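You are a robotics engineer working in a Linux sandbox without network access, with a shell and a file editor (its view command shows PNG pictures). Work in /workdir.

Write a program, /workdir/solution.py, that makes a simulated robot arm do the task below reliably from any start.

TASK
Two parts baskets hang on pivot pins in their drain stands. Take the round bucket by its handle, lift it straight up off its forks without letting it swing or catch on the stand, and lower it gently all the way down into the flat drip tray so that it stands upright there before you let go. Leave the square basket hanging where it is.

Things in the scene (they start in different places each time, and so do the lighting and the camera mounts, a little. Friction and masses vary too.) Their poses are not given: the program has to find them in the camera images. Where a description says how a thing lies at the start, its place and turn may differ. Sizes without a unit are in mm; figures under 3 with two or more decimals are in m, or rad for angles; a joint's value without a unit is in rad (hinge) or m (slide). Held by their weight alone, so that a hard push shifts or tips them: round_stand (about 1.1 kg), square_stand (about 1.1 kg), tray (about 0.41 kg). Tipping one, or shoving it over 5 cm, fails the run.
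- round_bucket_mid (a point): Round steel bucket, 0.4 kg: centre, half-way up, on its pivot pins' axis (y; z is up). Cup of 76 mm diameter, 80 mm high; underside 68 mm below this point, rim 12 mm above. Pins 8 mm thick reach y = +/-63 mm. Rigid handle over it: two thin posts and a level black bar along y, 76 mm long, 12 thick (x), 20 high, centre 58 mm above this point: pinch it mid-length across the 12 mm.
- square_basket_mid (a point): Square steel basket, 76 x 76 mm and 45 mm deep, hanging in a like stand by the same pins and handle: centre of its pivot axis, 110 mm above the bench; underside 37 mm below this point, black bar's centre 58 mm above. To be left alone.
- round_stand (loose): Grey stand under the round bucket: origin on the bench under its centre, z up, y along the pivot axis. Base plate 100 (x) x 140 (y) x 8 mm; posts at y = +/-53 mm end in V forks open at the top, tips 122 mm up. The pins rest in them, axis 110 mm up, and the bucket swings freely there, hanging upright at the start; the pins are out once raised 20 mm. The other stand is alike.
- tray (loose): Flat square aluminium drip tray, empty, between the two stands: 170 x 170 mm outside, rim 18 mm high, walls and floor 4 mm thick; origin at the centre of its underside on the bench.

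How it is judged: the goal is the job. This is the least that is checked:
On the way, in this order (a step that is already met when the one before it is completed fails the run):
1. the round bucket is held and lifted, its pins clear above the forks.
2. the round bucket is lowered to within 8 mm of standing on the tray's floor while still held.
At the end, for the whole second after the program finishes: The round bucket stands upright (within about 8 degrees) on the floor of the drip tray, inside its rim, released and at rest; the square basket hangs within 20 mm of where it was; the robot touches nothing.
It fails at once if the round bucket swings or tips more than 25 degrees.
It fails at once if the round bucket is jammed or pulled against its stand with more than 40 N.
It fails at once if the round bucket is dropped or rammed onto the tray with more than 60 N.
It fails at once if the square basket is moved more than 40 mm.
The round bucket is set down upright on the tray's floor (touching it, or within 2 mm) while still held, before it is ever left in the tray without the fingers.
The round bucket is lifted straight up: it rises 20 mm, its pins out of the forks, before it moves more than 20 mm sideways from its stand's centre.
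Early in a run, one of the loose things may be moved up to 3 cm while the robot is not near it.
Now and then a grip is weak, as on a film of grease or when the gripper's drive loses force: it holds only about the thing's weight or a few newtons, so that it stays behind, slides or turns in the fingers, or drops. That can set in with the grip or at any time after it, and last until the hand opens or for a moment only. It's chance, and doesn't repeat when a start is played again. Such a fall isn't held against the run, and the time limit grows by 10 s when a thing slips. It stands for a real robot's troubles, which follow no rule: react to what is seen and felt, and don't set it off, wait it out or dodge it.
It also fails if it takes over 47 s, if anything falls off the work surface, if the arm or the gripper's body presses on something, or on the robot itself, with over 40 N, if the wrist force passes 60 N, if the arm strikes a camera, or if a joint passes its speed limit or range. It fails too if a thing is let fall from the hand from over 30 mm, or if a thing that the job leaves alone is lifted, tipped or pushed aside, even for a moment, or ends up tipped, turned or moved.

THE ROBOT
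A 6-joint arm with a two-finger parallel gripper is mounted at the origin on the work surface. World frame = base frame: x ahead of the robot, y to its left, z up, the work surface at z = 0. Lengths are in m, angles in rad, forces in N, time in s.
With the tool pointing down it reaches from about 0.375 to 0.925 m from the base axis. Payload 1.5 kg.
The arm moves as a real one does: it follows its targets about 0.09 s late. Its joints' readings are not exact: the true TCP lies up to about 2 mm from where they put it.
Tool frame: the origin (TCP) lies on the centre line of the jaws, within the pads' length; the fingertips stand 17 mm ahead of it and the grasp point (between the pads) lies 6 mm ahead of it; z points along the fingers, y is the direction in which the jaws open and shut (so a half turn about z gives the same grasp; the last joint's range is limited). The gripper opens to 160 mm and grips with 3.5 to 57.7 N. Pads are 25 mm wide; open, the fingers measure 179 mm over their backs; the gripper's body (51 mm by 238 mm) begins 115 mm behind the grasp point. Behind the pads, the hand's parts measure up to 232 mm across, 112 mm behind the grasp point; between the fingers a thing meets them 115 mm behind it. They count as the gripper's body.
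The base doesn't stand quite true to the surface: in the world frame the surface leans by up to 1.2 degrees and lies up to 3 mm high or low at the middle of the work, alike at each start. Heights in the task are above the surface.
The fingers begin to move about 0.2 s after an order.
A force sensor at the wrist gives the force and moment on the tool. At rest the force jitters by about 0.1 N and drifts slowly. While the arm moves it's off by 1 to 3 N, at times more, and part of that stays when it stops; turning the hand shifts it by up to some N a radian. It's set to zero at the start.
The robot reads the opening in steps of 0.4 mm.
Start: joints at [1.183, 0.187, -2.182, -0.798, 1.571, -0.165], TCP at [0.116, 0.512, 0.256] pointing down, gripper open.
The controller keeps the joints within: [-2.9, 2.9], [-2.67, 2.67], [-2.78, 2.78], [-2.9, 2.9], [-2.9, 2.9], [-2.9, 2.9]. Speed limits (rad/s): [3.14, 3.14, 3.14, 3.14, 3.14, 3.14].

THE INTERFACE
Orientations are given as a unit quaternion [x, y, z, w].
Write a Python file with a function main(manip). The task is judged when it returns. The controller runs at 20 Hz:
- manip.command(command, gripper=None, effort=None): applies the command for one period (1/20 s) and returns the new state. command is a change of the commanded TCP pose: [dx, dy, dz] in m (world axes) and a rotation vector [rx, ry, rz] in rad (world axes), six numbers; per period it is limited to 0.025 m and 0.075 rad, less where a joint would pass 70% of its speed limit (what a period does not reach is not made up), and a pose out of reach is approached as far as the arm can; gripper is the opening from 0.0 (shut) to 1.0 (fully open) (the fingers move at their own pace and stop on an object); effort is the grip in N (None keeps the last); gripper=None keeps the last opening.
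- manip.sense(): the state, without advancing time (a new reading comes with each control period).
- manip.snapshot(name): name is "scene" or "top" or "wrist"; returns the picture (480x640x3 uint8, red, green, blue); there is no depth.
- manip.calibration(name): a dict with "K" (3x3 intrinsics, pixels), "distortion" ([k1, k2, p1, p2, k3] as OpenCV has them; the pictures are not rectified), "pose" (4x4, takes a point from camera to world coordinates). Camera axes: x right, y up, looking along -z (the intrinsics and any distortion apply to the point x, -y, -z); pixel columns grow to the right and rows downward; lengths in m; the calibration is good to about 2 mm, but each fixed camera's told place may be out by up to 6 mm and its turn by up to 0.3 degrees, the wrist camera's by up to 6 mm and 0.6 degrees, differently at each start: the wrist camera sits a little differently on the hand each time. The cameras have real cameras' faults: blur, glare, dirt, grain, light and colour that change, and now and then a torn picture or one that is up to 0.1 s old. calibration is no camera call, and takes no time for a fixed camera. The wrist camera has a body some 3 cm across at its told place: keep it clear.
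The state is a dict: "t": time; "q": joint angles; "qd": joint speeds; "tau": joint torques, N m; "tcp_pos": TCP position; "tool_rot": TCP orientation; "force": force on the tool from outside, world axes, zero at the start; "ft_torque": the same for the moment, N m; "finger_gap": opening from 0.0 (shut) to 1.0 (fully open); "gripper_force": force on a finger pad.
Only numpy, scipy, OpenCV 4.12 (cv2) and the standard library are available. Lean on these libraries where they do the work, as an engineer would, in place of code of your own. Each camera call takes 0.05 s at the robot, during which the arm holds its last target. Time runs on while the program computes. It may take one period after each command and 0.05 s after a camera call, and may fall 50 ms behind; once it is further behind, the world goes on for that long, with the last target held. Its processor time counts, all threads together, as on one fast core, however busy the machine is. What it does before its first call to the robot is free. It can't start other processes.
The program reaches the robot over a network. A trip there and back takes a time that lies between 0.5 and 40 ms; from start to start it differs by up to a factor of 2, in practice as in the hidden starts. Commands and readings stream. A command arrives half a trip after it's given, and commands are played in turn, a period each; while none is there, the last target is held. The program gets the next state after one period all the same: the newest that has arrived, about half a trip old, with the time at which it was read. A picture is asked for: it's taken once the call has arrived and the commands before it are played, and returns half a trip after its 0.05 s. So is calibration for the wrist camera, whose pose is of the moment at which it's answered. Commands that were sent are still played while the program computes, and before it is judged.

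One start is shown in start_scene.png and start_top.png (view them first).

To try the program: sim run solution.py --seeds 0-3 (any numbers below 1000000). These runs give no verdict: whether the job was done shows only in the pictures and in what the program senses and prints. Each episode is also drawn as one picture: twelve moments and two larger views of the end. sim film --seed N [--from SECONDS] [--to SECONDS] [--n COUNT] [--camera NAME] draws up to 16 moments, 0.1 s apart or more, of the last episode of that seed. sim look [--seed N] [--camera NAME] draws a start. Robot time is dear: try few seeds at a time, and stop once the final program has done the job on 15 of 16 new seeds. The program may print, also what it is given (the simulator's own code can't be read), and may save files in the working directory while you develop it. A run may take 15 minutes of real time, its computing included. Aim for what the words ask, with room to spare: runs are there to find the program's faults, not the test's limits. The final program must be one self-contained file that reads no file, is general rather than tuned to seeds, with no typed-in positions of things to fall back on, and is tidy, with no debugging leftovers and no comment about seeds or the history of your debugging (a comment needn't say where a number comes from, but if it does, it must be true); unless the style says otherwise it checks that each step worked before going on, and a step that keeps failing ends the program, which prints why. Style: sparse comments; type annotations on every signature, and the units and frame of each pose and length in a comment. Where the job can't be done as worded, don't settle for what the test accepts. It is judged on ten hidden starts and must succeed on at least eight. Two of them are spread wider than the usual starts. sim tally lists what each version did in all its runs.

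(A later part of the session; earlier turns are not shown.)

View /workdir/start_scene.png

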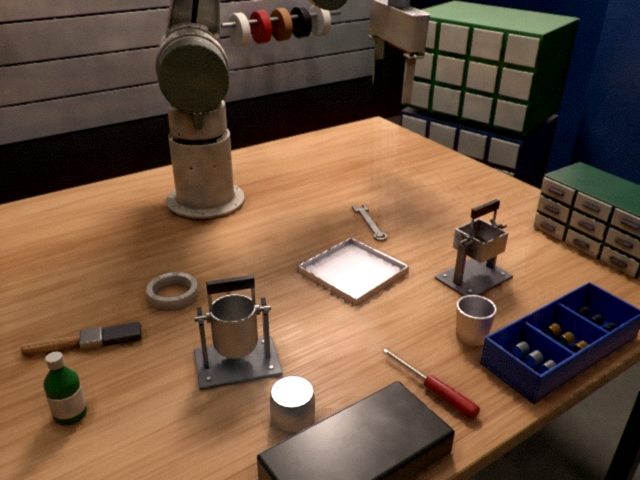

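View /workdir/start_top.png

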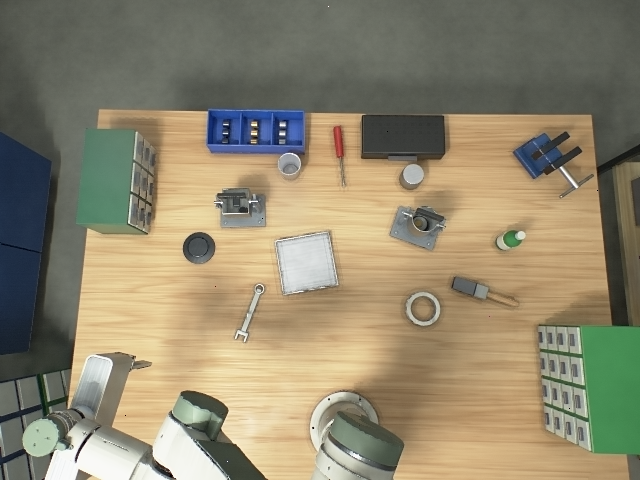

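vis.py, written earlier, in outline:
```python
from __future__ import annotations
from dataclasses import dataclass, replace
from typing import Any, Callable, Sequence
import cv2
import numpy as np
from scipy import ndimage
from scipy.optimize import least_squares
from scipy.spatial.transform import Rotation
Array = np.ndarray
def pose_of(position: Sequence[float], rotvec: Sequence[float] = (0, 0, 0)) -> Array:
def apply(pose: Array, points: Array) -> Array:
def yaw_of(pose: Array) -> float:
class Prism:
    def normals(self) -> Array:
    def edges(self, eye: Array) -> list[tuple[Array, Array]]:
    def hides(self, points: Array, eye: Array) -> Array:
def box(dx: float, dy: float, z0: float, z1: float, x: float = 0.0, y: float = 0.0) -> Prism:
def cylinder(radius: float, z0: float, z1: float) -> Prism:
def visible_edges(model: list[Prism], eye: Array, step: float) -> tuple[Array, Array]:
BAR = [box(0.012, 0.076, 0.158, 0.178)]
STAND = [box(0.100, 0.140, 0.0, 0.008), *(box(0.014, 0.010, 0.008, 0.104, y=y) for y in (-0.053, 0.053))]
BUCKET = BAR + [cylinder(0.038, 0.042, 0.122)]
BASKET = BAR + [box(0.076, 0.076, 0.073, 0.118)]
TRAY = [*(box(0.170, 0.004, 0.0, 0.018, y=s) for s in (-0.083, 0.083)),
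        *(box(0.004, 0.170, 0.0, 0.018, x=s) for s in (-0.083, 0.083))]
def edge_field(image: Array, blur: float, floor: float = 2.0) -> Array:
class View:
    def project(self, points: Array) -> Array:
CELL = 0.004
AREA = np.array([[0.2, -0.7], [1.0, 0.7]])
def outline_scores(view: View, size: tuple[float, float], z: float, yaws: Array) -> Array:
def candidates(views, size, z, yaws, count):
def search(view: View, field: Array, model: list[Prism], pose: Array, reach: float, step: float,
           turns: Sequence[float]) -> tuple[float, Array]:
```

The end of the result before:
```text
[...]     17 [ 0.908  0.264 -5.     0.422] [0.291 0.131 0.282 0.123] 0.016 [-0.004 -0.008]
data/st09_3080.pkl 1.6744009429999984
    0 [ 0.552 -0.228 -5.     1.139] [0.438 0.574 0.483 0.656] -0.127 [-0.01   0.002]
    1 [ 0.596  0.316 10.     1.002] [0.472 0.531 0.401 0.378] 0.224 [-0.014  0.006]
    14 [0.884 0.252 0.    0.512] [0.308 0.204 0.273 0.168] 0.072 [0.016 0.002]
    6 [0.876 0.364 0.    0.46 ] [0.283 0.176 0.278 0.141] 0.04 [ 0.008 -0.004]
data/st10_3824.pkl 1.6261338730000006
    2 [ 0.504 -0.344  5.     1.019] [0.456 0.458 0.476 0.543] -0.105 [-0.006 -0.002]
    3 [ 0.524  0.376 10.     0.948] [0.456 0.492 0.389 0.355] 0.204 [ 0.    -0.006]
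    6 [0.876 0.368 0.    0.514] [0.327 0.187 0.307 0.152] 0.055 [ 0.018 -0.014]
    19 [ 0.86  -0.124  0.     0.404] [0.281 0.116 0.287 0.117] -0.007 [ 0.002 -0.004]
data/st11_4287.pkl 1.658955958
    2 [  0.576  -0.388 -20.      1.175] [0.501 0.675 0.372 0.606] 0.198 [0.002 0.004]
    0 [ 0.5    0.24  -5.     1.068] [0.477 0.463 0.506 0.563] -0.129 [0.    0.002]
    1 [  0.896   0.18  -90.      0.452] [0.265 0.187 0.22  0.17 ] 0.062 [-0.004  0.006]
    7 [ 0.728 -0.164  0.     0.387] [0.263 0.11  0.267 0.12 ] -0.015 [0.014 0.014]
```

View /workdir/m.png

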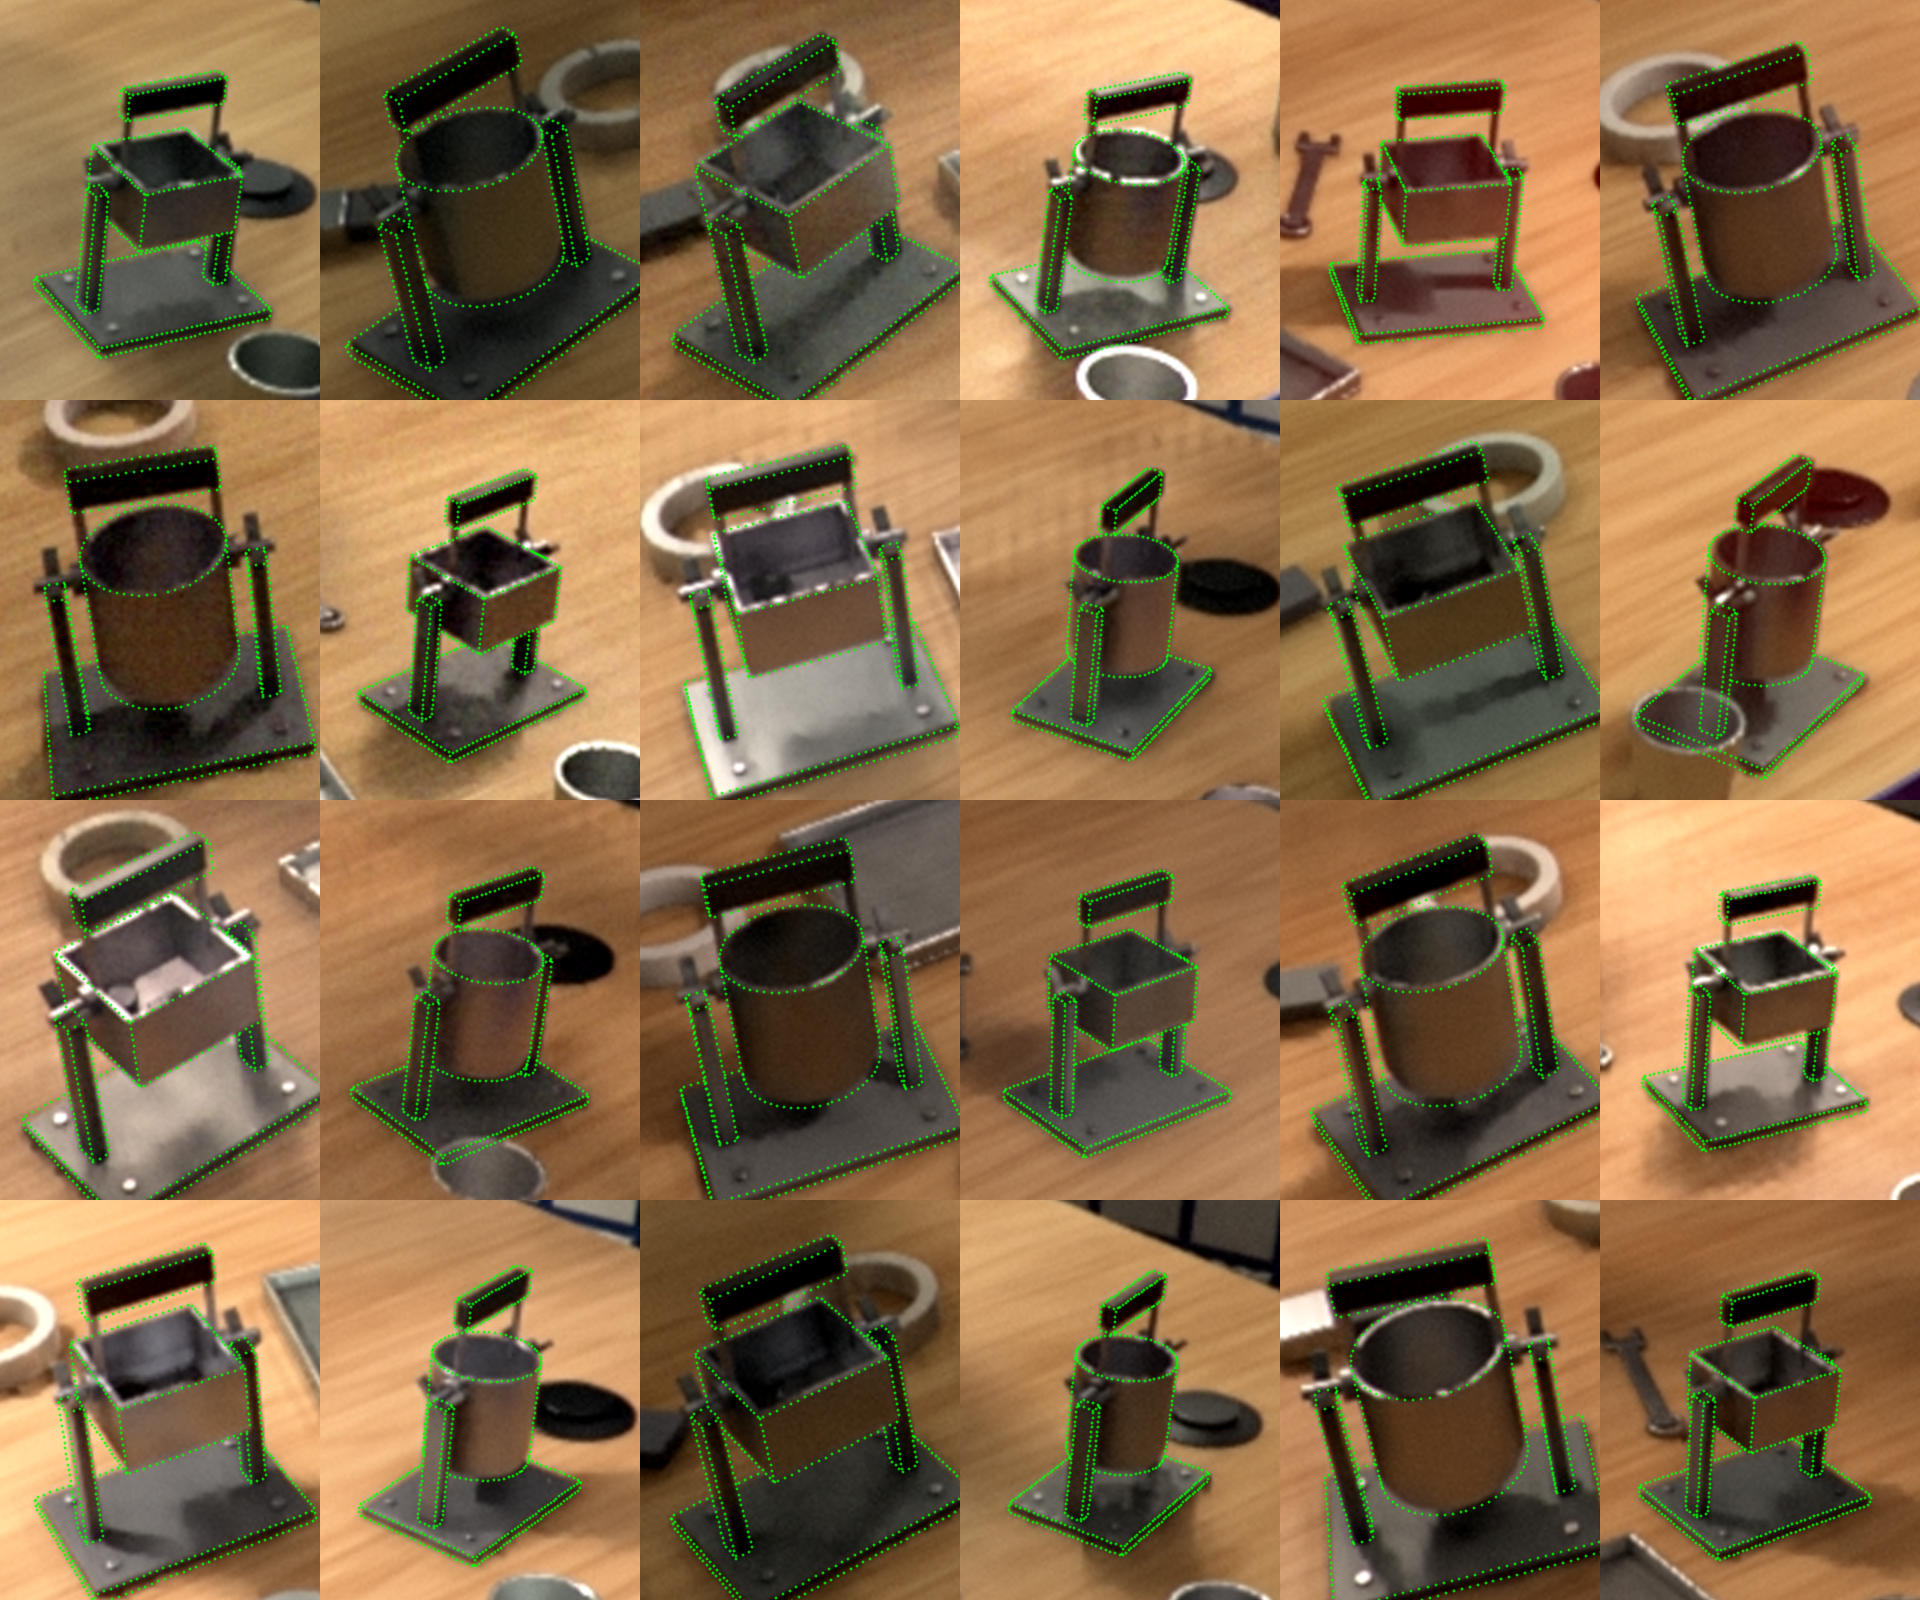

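```bash
cd /workdir; cat > t2.py <<'E'
from vis import *
import pickle,glob,time
np.set_printoptions(precision=4,suppress=True)
tiles=[]
for f in sorted(glob.glob('data/st*')):
    d=pickle.load(open(f,'rb'))
    s=d['s'];T=np.eye(4);T[:3,:3]=Rotation.from_quat(s['tool_rot']).as_matrix();T[:3,3]=s['tcp_pos']
    c=d['wrist'][1]; M=np.linalg.inv(T)@c['pose']
    print(M[:3,3],Rotation.from_matrix(M[:3,:3]).as_euler('xyz',degrees=True))
    v=View(d['wrist'][0][0],c['K'],c['distortion'],M)
    img=cv2.resize(v.image[:,:,::-1],None,fx=2,fy=2,interpolation=cv2.INTER_CUBIC)
    for y in (-.083,.083): draw(v,[box(.025,.006,-.028,.017,y=y)],np.eye(4),img,2,step=.002)
    tiles.append(np.hstack([img[480:820,230:530],img[480:820,880:1220]]))
cv2.imwrite('m.png',np.vstack([np.hstack(tiles[i:i+3]) for i in range(0,12,3)]))
E
python3 t2.py
```

View /workdir/m.png

```text
[ 0.0669 -0.0181 -0.1809] [167.617   -0.035   89.9435]
[ 0.0669 -0.0181 -0.1809] [167.6171  -0.034   89.944 ]
[ 0.0669 -0.0181 -0.1809] [167.6159  -0.035   89.9423]
[ 0.0669 -0.0181 -0.1809] [167.616   -0.0342  89.9423]
[ 0.0669 -0.0181 -0.1809] [167.618   -0.0335  89.943 ]
[ 0.0669 -0.0181 -0.1809] [167.6166  -0.0344  89.9436]
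[ 0.0669 -0.0181 -0.1809] [167.6171  -0.0335  89.9436]
[ 0.0669 -0.0181 -0.1809] [167.6152  -0.0336  89.9426]
[ 0.0669 -0.0181 -0.1809] [167.6154  -0.0342  89.9434]
[ 0.0669 -0.0181 -0.1809] [167.6172  -0.0338  89.943 ]
[ 0.0669 -0.0181 -0.1809] [167.6147  -0.0351  89.9433]
[ 0.0669 -0.0181 -0.1809] [167.6183  -0.0342  89.9428]
```

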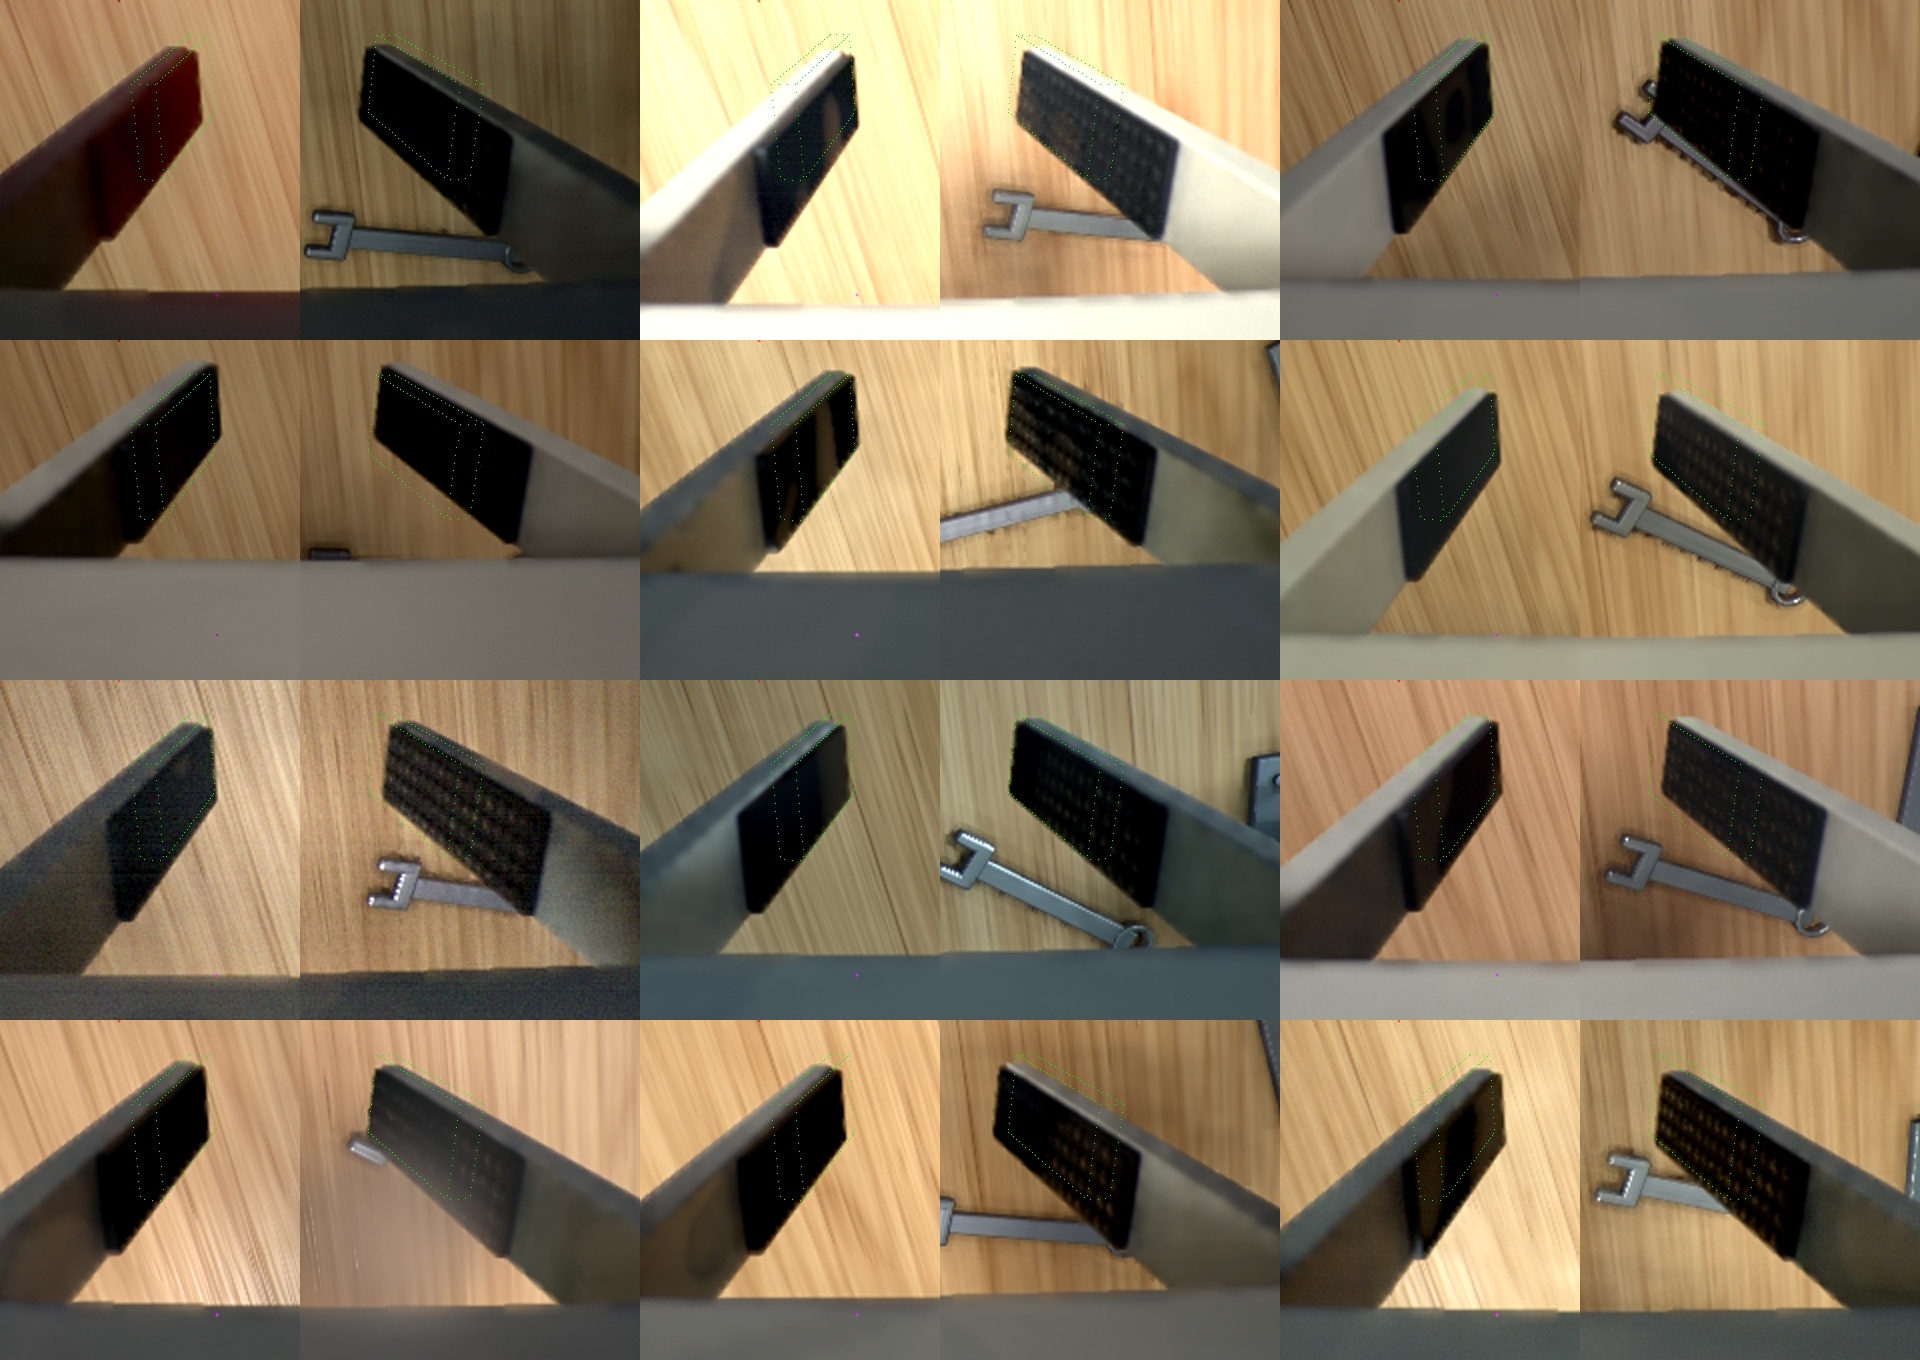

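```bash
cd /workdir; cat >> vis.py <<'E'


def nudged(pose: Array, change: Array) -> Array:
    return pose @ pose_of(change[:3], change[3:])


def refine(view, sample, pose, sigma, reaches=(6, 4, 2.5, 2), pivot=(0,0,0)):
    """sample(pose) gives points, tangents in the model frame"""
    smooth = cv2.GaussianBlur(np.sqrt(view.image.astype(np.float32) + 8), (0, 0), 0.8)
    points, tangents = sample
    centre, back = pose_of(pivot), pose_of(-np.array(pivot))
    place = lambda c: pose @ centre @ pose_of(c[:3] * sigma[:3], c[3:] * sigma[3:]) @ back
    change = np.zeros(6)
    for reach in reaches:
        pixels = view.project(apply(place(change), points))
        along = view.project(apply(place(change), points + 1e-3 * tangents)) - pixels
        normal = along[:, ::-1] * [1, -1] / np.linalg.norm(along, axis=1, keepdims=True)
        steps = np.arange(-1.5 * reach, 1.5 * reach + 0.1, 0.25)
        where = (pixels[:, None] + steps[:, None] * normal[:, None]).astype(np.float32)
        profile = sum(cv2.remap(smooth, (where + k * (normal[:, None, ::-1] * [1, -1])).astype(np.float32), None, cv2.INTER_CUBIC) for k in (-1.5, 0, 1.5)) / 3
        slope = np.linalg.norm(ndimage.gaussian_filter1d(profile, 1.5, axis=1, order=1, mode='nearest'), axis=2) * 4
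        peak = (slope == ndimage.maximum_filter1d(slope, 5, axis=1))
        peak[:, [0, -1]] = False
        merit = slope * peak * np.exp(-0.5 * (steps / reach) ** 2)
        target = pixels + steps[merit.argmax(1), None] * normal
        weight = np.minimum(merit.max(1) / 0.6, 1)
        def misfit(c):
            return np.r_[weight * np.sum((view.project(apply(place(c), points)) - target) * normal, axis=1), c]
        fit = least_squares(misfit, change, loss='cauchy', f_scale=max(reach / 3, 0.7), max_nfev=8)
        change = fit.x
    miss = np.sum((view.project(apply(place(change), points)) - target) * normal, axis=1)
    return place(change), float(np.mean((np.abs(miss) < 1.2) & (weight > 0.3))), miss, weight
E
cat > t2.py <<'E'
from vis import *
import pickle,glob,time
np.set_printoptions(precision=2,suppress=True,linewidth=150)
tiles=[]
def pads(z0=-.048,z1=.017,h=.0125):
    P=[];T=[]
    for y in(-.08,.08):
        c=np.array([[-h,y,z0],[-h,y,z1],[h,y,z1],[h,y,z0]])
        for k in range(4):
            a,b=c[k],c[(k+1)%4]
            P.append(a+(b-a)*np.linspace(.12,.88,16)[:,None]);T.append(np.tile((b-a)/np.linalg.norm(b-a),(16,1)))
    return np.vstack(P),np.vstack(T)
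A=[];MM=[]
for f in sorted(glob.glob('data/st*')):
    d=pickle.load(open(f,'rb'))
    s=d['s'];T=np.eye(4);T[:3,:3]=Rotation.from_quat(s['tool_rot']).as_matrix();T[:3,3]=s['tcp_pos']
    c=d['wrist'][1]; M=np.linalg.inv(T)@c['pose']
    v=View(d['wrist'][0][0],c['K'],c['distortion'],M)
    t=time.process_time()
    P,q,miss,w=refine(v,pads(),np.eye(4),np.array([.003]*3+[.005]*3),reaches=(12,8,4,2,2),pivot=M[:3,3])
    D=np.linalg.inv(P)@M
    A.append(np.r_[(D[:3,3]-M[:3,3])*1e3,Rotation.from_matrix(P[:3,:3]).as_rotvec(degrees=True)])
    print(A[-1],round(q,2),np.median(miss.reshape(8,16),1),round(time.process_time()-t,2))
    img=cv2.resize(v.image[:,:,::-1],None,fx=2,fy=2,interpolation=cv2.INTER_CUBIC)
    for u in v.project(apply(P,pads()[0])): cv2.circle(img,tuple(int(round(x)) for x in (u+.5)*2-.5),1,(0,255,0),-1)
    tiles.append(np.hstack([img[480:820,230:530],img[480:820,880:1220]]))
print(np.mean(A,0),np.std(A,0))
cv2.imwrite('m.png',np.vstack([np.hstack(tiles[i:i+3]) for i in range(0,12,3)]))
E
python3 t2.py
```

View /workdir/m.png

```text
[ 1.72  2.21  5.02 -0.02 -0.13  0.41] 0.87 [-0.01  0.24 -0.01  0.21  0.54 -2.8   0.59 -0.19] 0.1
[ 3.56 -0.44  7.53  0.06  0.04 -0.78] 0.5 [ 0.23  2.39  1.97  0.17  0.42 -2.61  1.58 -0.2 ] 0.1
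[ 0.16  0.21  8.71  0.01 -0.01 -0.22] 0.65 [ 0.25  2.56  0.24  0.23  1.52 -2.44  0.47 -0.02] 0.09
[-5.74 -6.21  5.36  1.84 -0.59 -0.02] 0.73 [ 0.5   2.46  0.38 -0.    1.31 -0.17  0.82 -0.  ] 0.09
[ 0.06  4.99  1.48 -1.18  0.37 -0.9 ] 0.75 [-0.09  1.99  0.07  0.15  0.93 -0.3   0.85  0.01] 0.09
[ 4.54 -0.62  5.5   0.02  0.04 -0.15] 0.74 [ 0.47  2.5   0.5   0.14  0.62 -2.49  0.51 -0.01] 0.09
[ 1.25 18.42  3.22 -4.24 -0.07 -3.01] 0.71 [1.02 0.14 0.23 0.2  0.52 0.77 0.38 0.29] 0.09
[-2.08 -3.8   8.21  1.98 -0.91 -0.32] 0.77 [-0.18 -1.84 -0.21 -0.12  1.04 -0.16  0.35 -0.13] 0.1
[ 0.02 -8.08  9.72  2.01  0.14  0.03] 0.76 [ 0.9   1.52  0.52 -0.02  1.07 -0.17  0.83 -0.16] 0.09
[ 1.4   0.57  8.2   0.53 -0.07  0.03] 0.75 [ 0.3   3.02  0.13  0.    0.44 -2.1   0.42 -0.05] 0.09
[ 0.98 -1.69  3.65  2.14 -0.89 -0.39] 0.79 [-0.03  2.38 -0.18 -0.02  0.99 -0.26  0.5  -0.23] 0.09
[ 2.26 -6.53  5.3   1.66 -0.78 -0.03] 0.79 [ 0.44 -0.99  0.2  -0.05  0.81 -0.19  0.83 -0.12] 0.09
[ 0.68 -0.08  5.99  0.4  -0.24 -0.45] [2.54 6.67 2.4  1.74 0.42 0.85]
```

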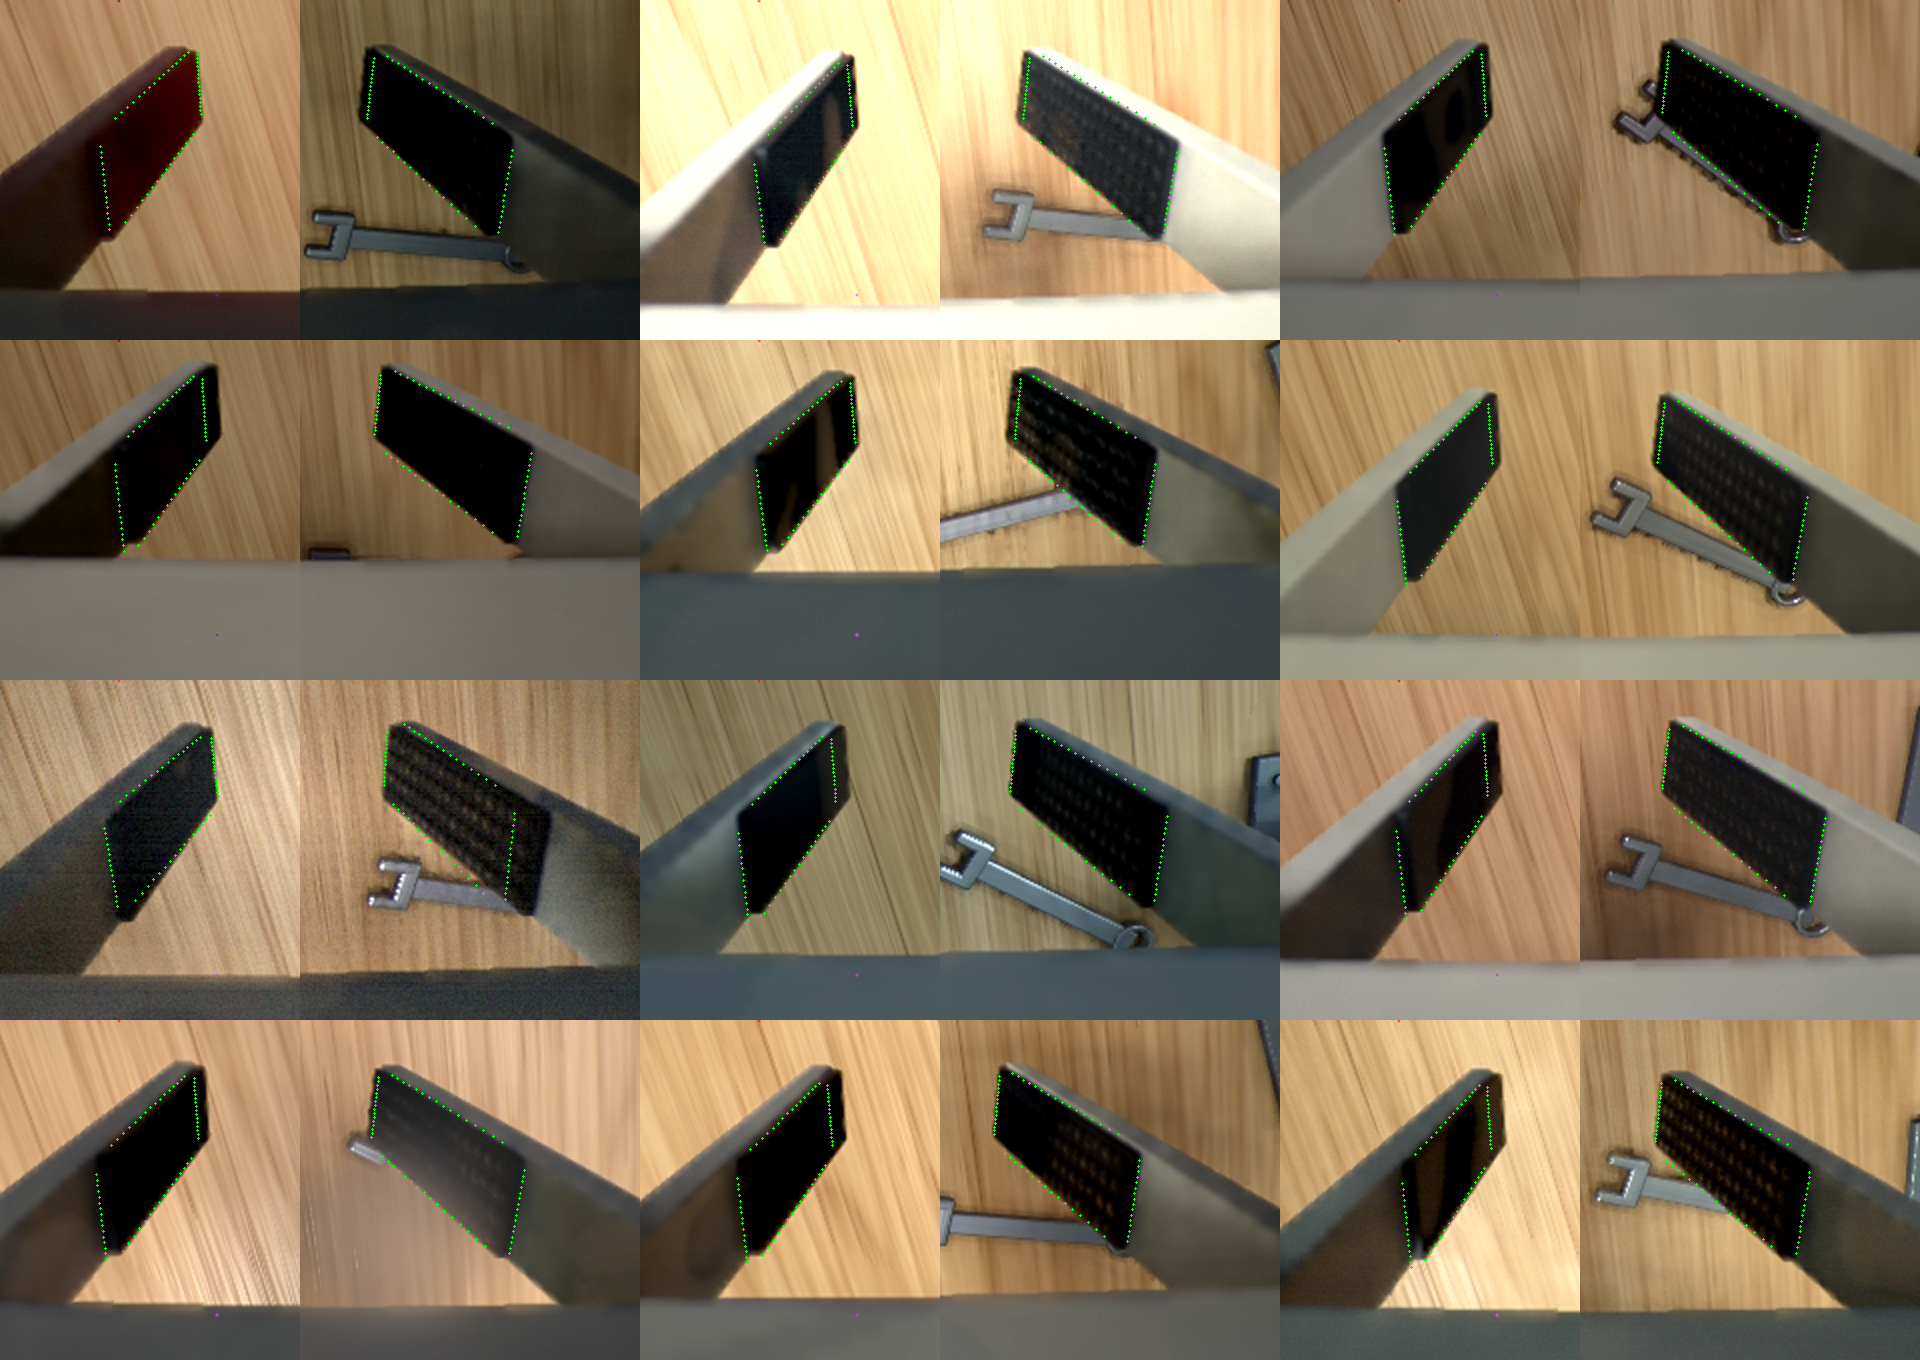

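```bash
cd /workdir; python3 - <<'E'
s=open('vis.py').read()
s=s[:s.index('def refine')]
s+='''
def nearest_edges(smooth, pixels, normal, reach):
    steps = np.arange(-1.5 * reach, 1.5 * reach + 0.1, 0.25)
    where = pixels[:, None] + steps[:, None] * normal[:, None]
    along = normal[:, None, ::-1] * [1, -1]
    profile = np.mean([cv2.remap(smooth, (where + k * along).astype(np.float32), None, cv2.INTER_CUBIC) for k in (-1.5, 0, 1.5)], axis=0)
    slope = 4 * np.linalg.norm(ndimage.gaussian_filter1d(profile, 1.5, axis=1, order=1, mode='nearest'), axis=2)
    peak = slope == ndimage.maximum_filter1d(slope, 5, axis=1)
    peak[:, [0, -1]] = False
    merit = slope * peak * np.exp(-0.5 * (steps / reach) ** 2)
    return pixels + steps[merit.argmax(1), None] * normal, np.minimum(merit.max(1) / 10, 1)


def refine(view, sample, pose, sigma, reaches=(6, 4, 2.5, 2), pivot=(0,0,0)):
    smooth = cv2.GaussianBlur(view.image.astype(np.float32), (0, 0), 0.8)
    points, tangents = sample
    centre, back = pose_of(pivot), pose_of(-np.array(pivot))
    place = lambda c: pose @ centre @ pose_of(c[:3] * sigma[:3], c[3:] * sigma[3:]) @ back
    change = np.zeros(6)
    for reach in reaches:
        pixels = view.project(apply(place(change), points))
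        along = view.project(apply(place(change), points + 1e-3 * tangents)) - pixels
        normal = along[:, ::-1] * [1, -1] / np.linalg.norm(along, axis=1, keepdims=True)
        target, weight = nearest_edges(smooth, pixels, normal, reach)
        scale = max(reach / 3, 0.7)
        def misfit(c):
            miss = np.sum((view.project(apply(place(c), points)) - target) * normal, axis=1)
            return np.r_[0.5 * weight * np.sign(miss) * np.sqrt(np.log1p((miss / scale) ** 2)), c]
        change = least_squares(misfit, change, max_nfev=8).x
    miss = np.sum((view.project(apply(place(change), points)) - target) * normal, axis=1)
    return place(change), float(np.mean((np.abs(miss) < 1.2) & (weight > 0.3))), miss, weight
'''
open('vis.py','w').write(s)
E
cat > t2.py <<'E'
from vis import *
import pickle,glob,time
np.set_printoptions(precision=2,suppress=True,linewidth=170)
tiles=[]
def seg(S,n=16):
    P=[];T=[]
    for sg in (-1,1):
      for a,b in S:
        a=np.array(a)*[1,sg,1];b=np.array(b)*[1,sg,1]
        P.append(a+(b-a)*np.linspace(.12,.88,n)[:,None]);T.append(np.tile((b-a)/np.linalg.norm(b-a),(n,1)))
    return np.vstack(P),np.vstack(T)
h=.0125
S=[((-h,.08,-.048),(-h,.08,.017)),((-h,.08,.017),(h,.08,.017))]
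O=[((h,.0895,-.07),(h,.0895,-.03)),((h,.0895,-.03),(h,.0895,.01)),((-h,.082,-.05),(h,.082,-.05))]
A=[];MM=[]
for f in sorted(glob.glob('data/st*')):
    d=pickle.load(open(f,'rb'))
    s=d['s'];T=np.eye(4);T[:3,:3]=Rotation.from_quat(s['tool_rot']).as_matrix();T[:3,3]=s['tcp_pos']
    c=d['wrist'][1]; M=np.linalg.inv(T)@c['pose']
    v=View(d['wrist'][0][0],c['K'],c['distortion'],M)
    t=time.process_time()
    P,q,miss,w=refine(v,seg(S),np.eye(4),np.array([.003]*3+[.005]*3),reaches=(12,8,4,2,2),pivot=M[:3,3])
    D=np.linalg.inv(P)@M
    A.append(np.r_[(D[:3,3]-M[:3,3])*1e3,Rotation.from_matrix(P[:3,:3]).as_rotvec(degrees=True)])
    _,_,m2,_=refine(v,seg(O),P,np.ones(6)*1e-7,reaches=(8,))
    print(A[-1],round(q,2),np.median(miss.reshape(-1,16),1),np.median(m2.reshape(-1,16),1))
    img=cv2.resize(v.image[:,:,::-1],None,fx=2,fy=2,interpolation=cv2.INTER_CUBIC)
    for u in v.project(apply(P,seg(S+O)[0])): cv2.circle(img,tuple(int(round(x)) for x in (u+.5)*2-.5),1,(0,255,0),-1)
    tiles.append(np.hstack([img[480:820,230:530],img[480:820,880:1220]]))
print(np.mean(A,0),np.std(A,0))
cv2.imwrite('m.png',np.vstack([np.hstack(tiles[i:i+3]) for i in range(0,12,3)]))
E
python3 t2.py
```

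View /workdir/m.png

```text
[ 2.15  2.92  1.27  0.24 -0.06 -0.15] 1.0 [ 0.18 -0.02 -0.01 -0.02] [-0.5   0.75  0.75 -1.   -1.75  1.  ]
[ 2.94 -2.19  2.1   0.24 -0.1  -0.37] 1.0 [ 0.21 -0.2   0.14 -0.01] [ -0.63   9.75  -1.25  -1.25 -10.25   0.25]
[-0.31 -0.65  2.96  0.13 -0.03 -0.17] 1.0 [ 0.1  -0.01  0.03 -0.02] [-0.75 11.12 -1.5  -9.12 -8.75  1.5 ]
[-4.   -1.63 -1.62 -0.1   0.12  0.06] 1.0 [-0.06  0.01 -0.02  0.03] [-1.    9.87 -3.   -1.25 -9.5   0.5 ]
[-1.35 -0.81 -3.73  0.17  0.08 -0.28] 1.0 [ 0.12  0.    0.15 -0.27] [-0.38  0.87 -1.87 -1.   -1.87  0.  ]
[ 3.97 -1.32 -0.51 -0.14 -0.07  0.14] 1.0 [-0.01 -0.    0.02 -0.01] [ -0.87  11.25  -1.87 -11.    -9.5    0.5 ]
[ 0.22 -2.22  4.74  0.08 -0.06 -0.24] 1.0 [ 0.01 -0.13  0.17 -0.02] [-0.75  0.62 -2.   -1.25 -2.    0.5 ]
[ 0.02  0.69  2.01  0.1  -0.04 -0.18] 1.0 [ 0.06 -0.12  0.02  0.03] [-0.62 11.25 -2.5  -1.   -2.    0.25]
[-0.15 -2.76  2.09 -0.06  0.04 -0.08] 1.0 [-0.01  0.01  0.06  0.02] [-0.75  9.5  -2.25 -1.75 -9.75  0.5 ]
[ 1.29  1.39  1.72 -0.12 -0.04  0.25] 1.0 [-0.21 -0.02  0.    0.03] [-0.5   0.62 -2.5  -1.5  -2.    0.75]
[ 2.95  2.74 -2.5   0.29 -0.04 -0.19] 1.0 [ 0.04  0.01  0.03 -0.  ] [ -0.5    0.87  -2.5   -1.25 -10.12   0.25]
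[ 4.04 -2.29 -1.44 -0.2  -0.08  0.11] 1.0 [ 0.02  0.01 -0.16  0.02] [-0.75  0.75 -2.75 -1.75 -2.25  0.25]
[ 0.98 -0.51  0.59  0.05 -0.02 -0.09] [2.28 1.9  2.41 0.16 0.06 0.18]
```

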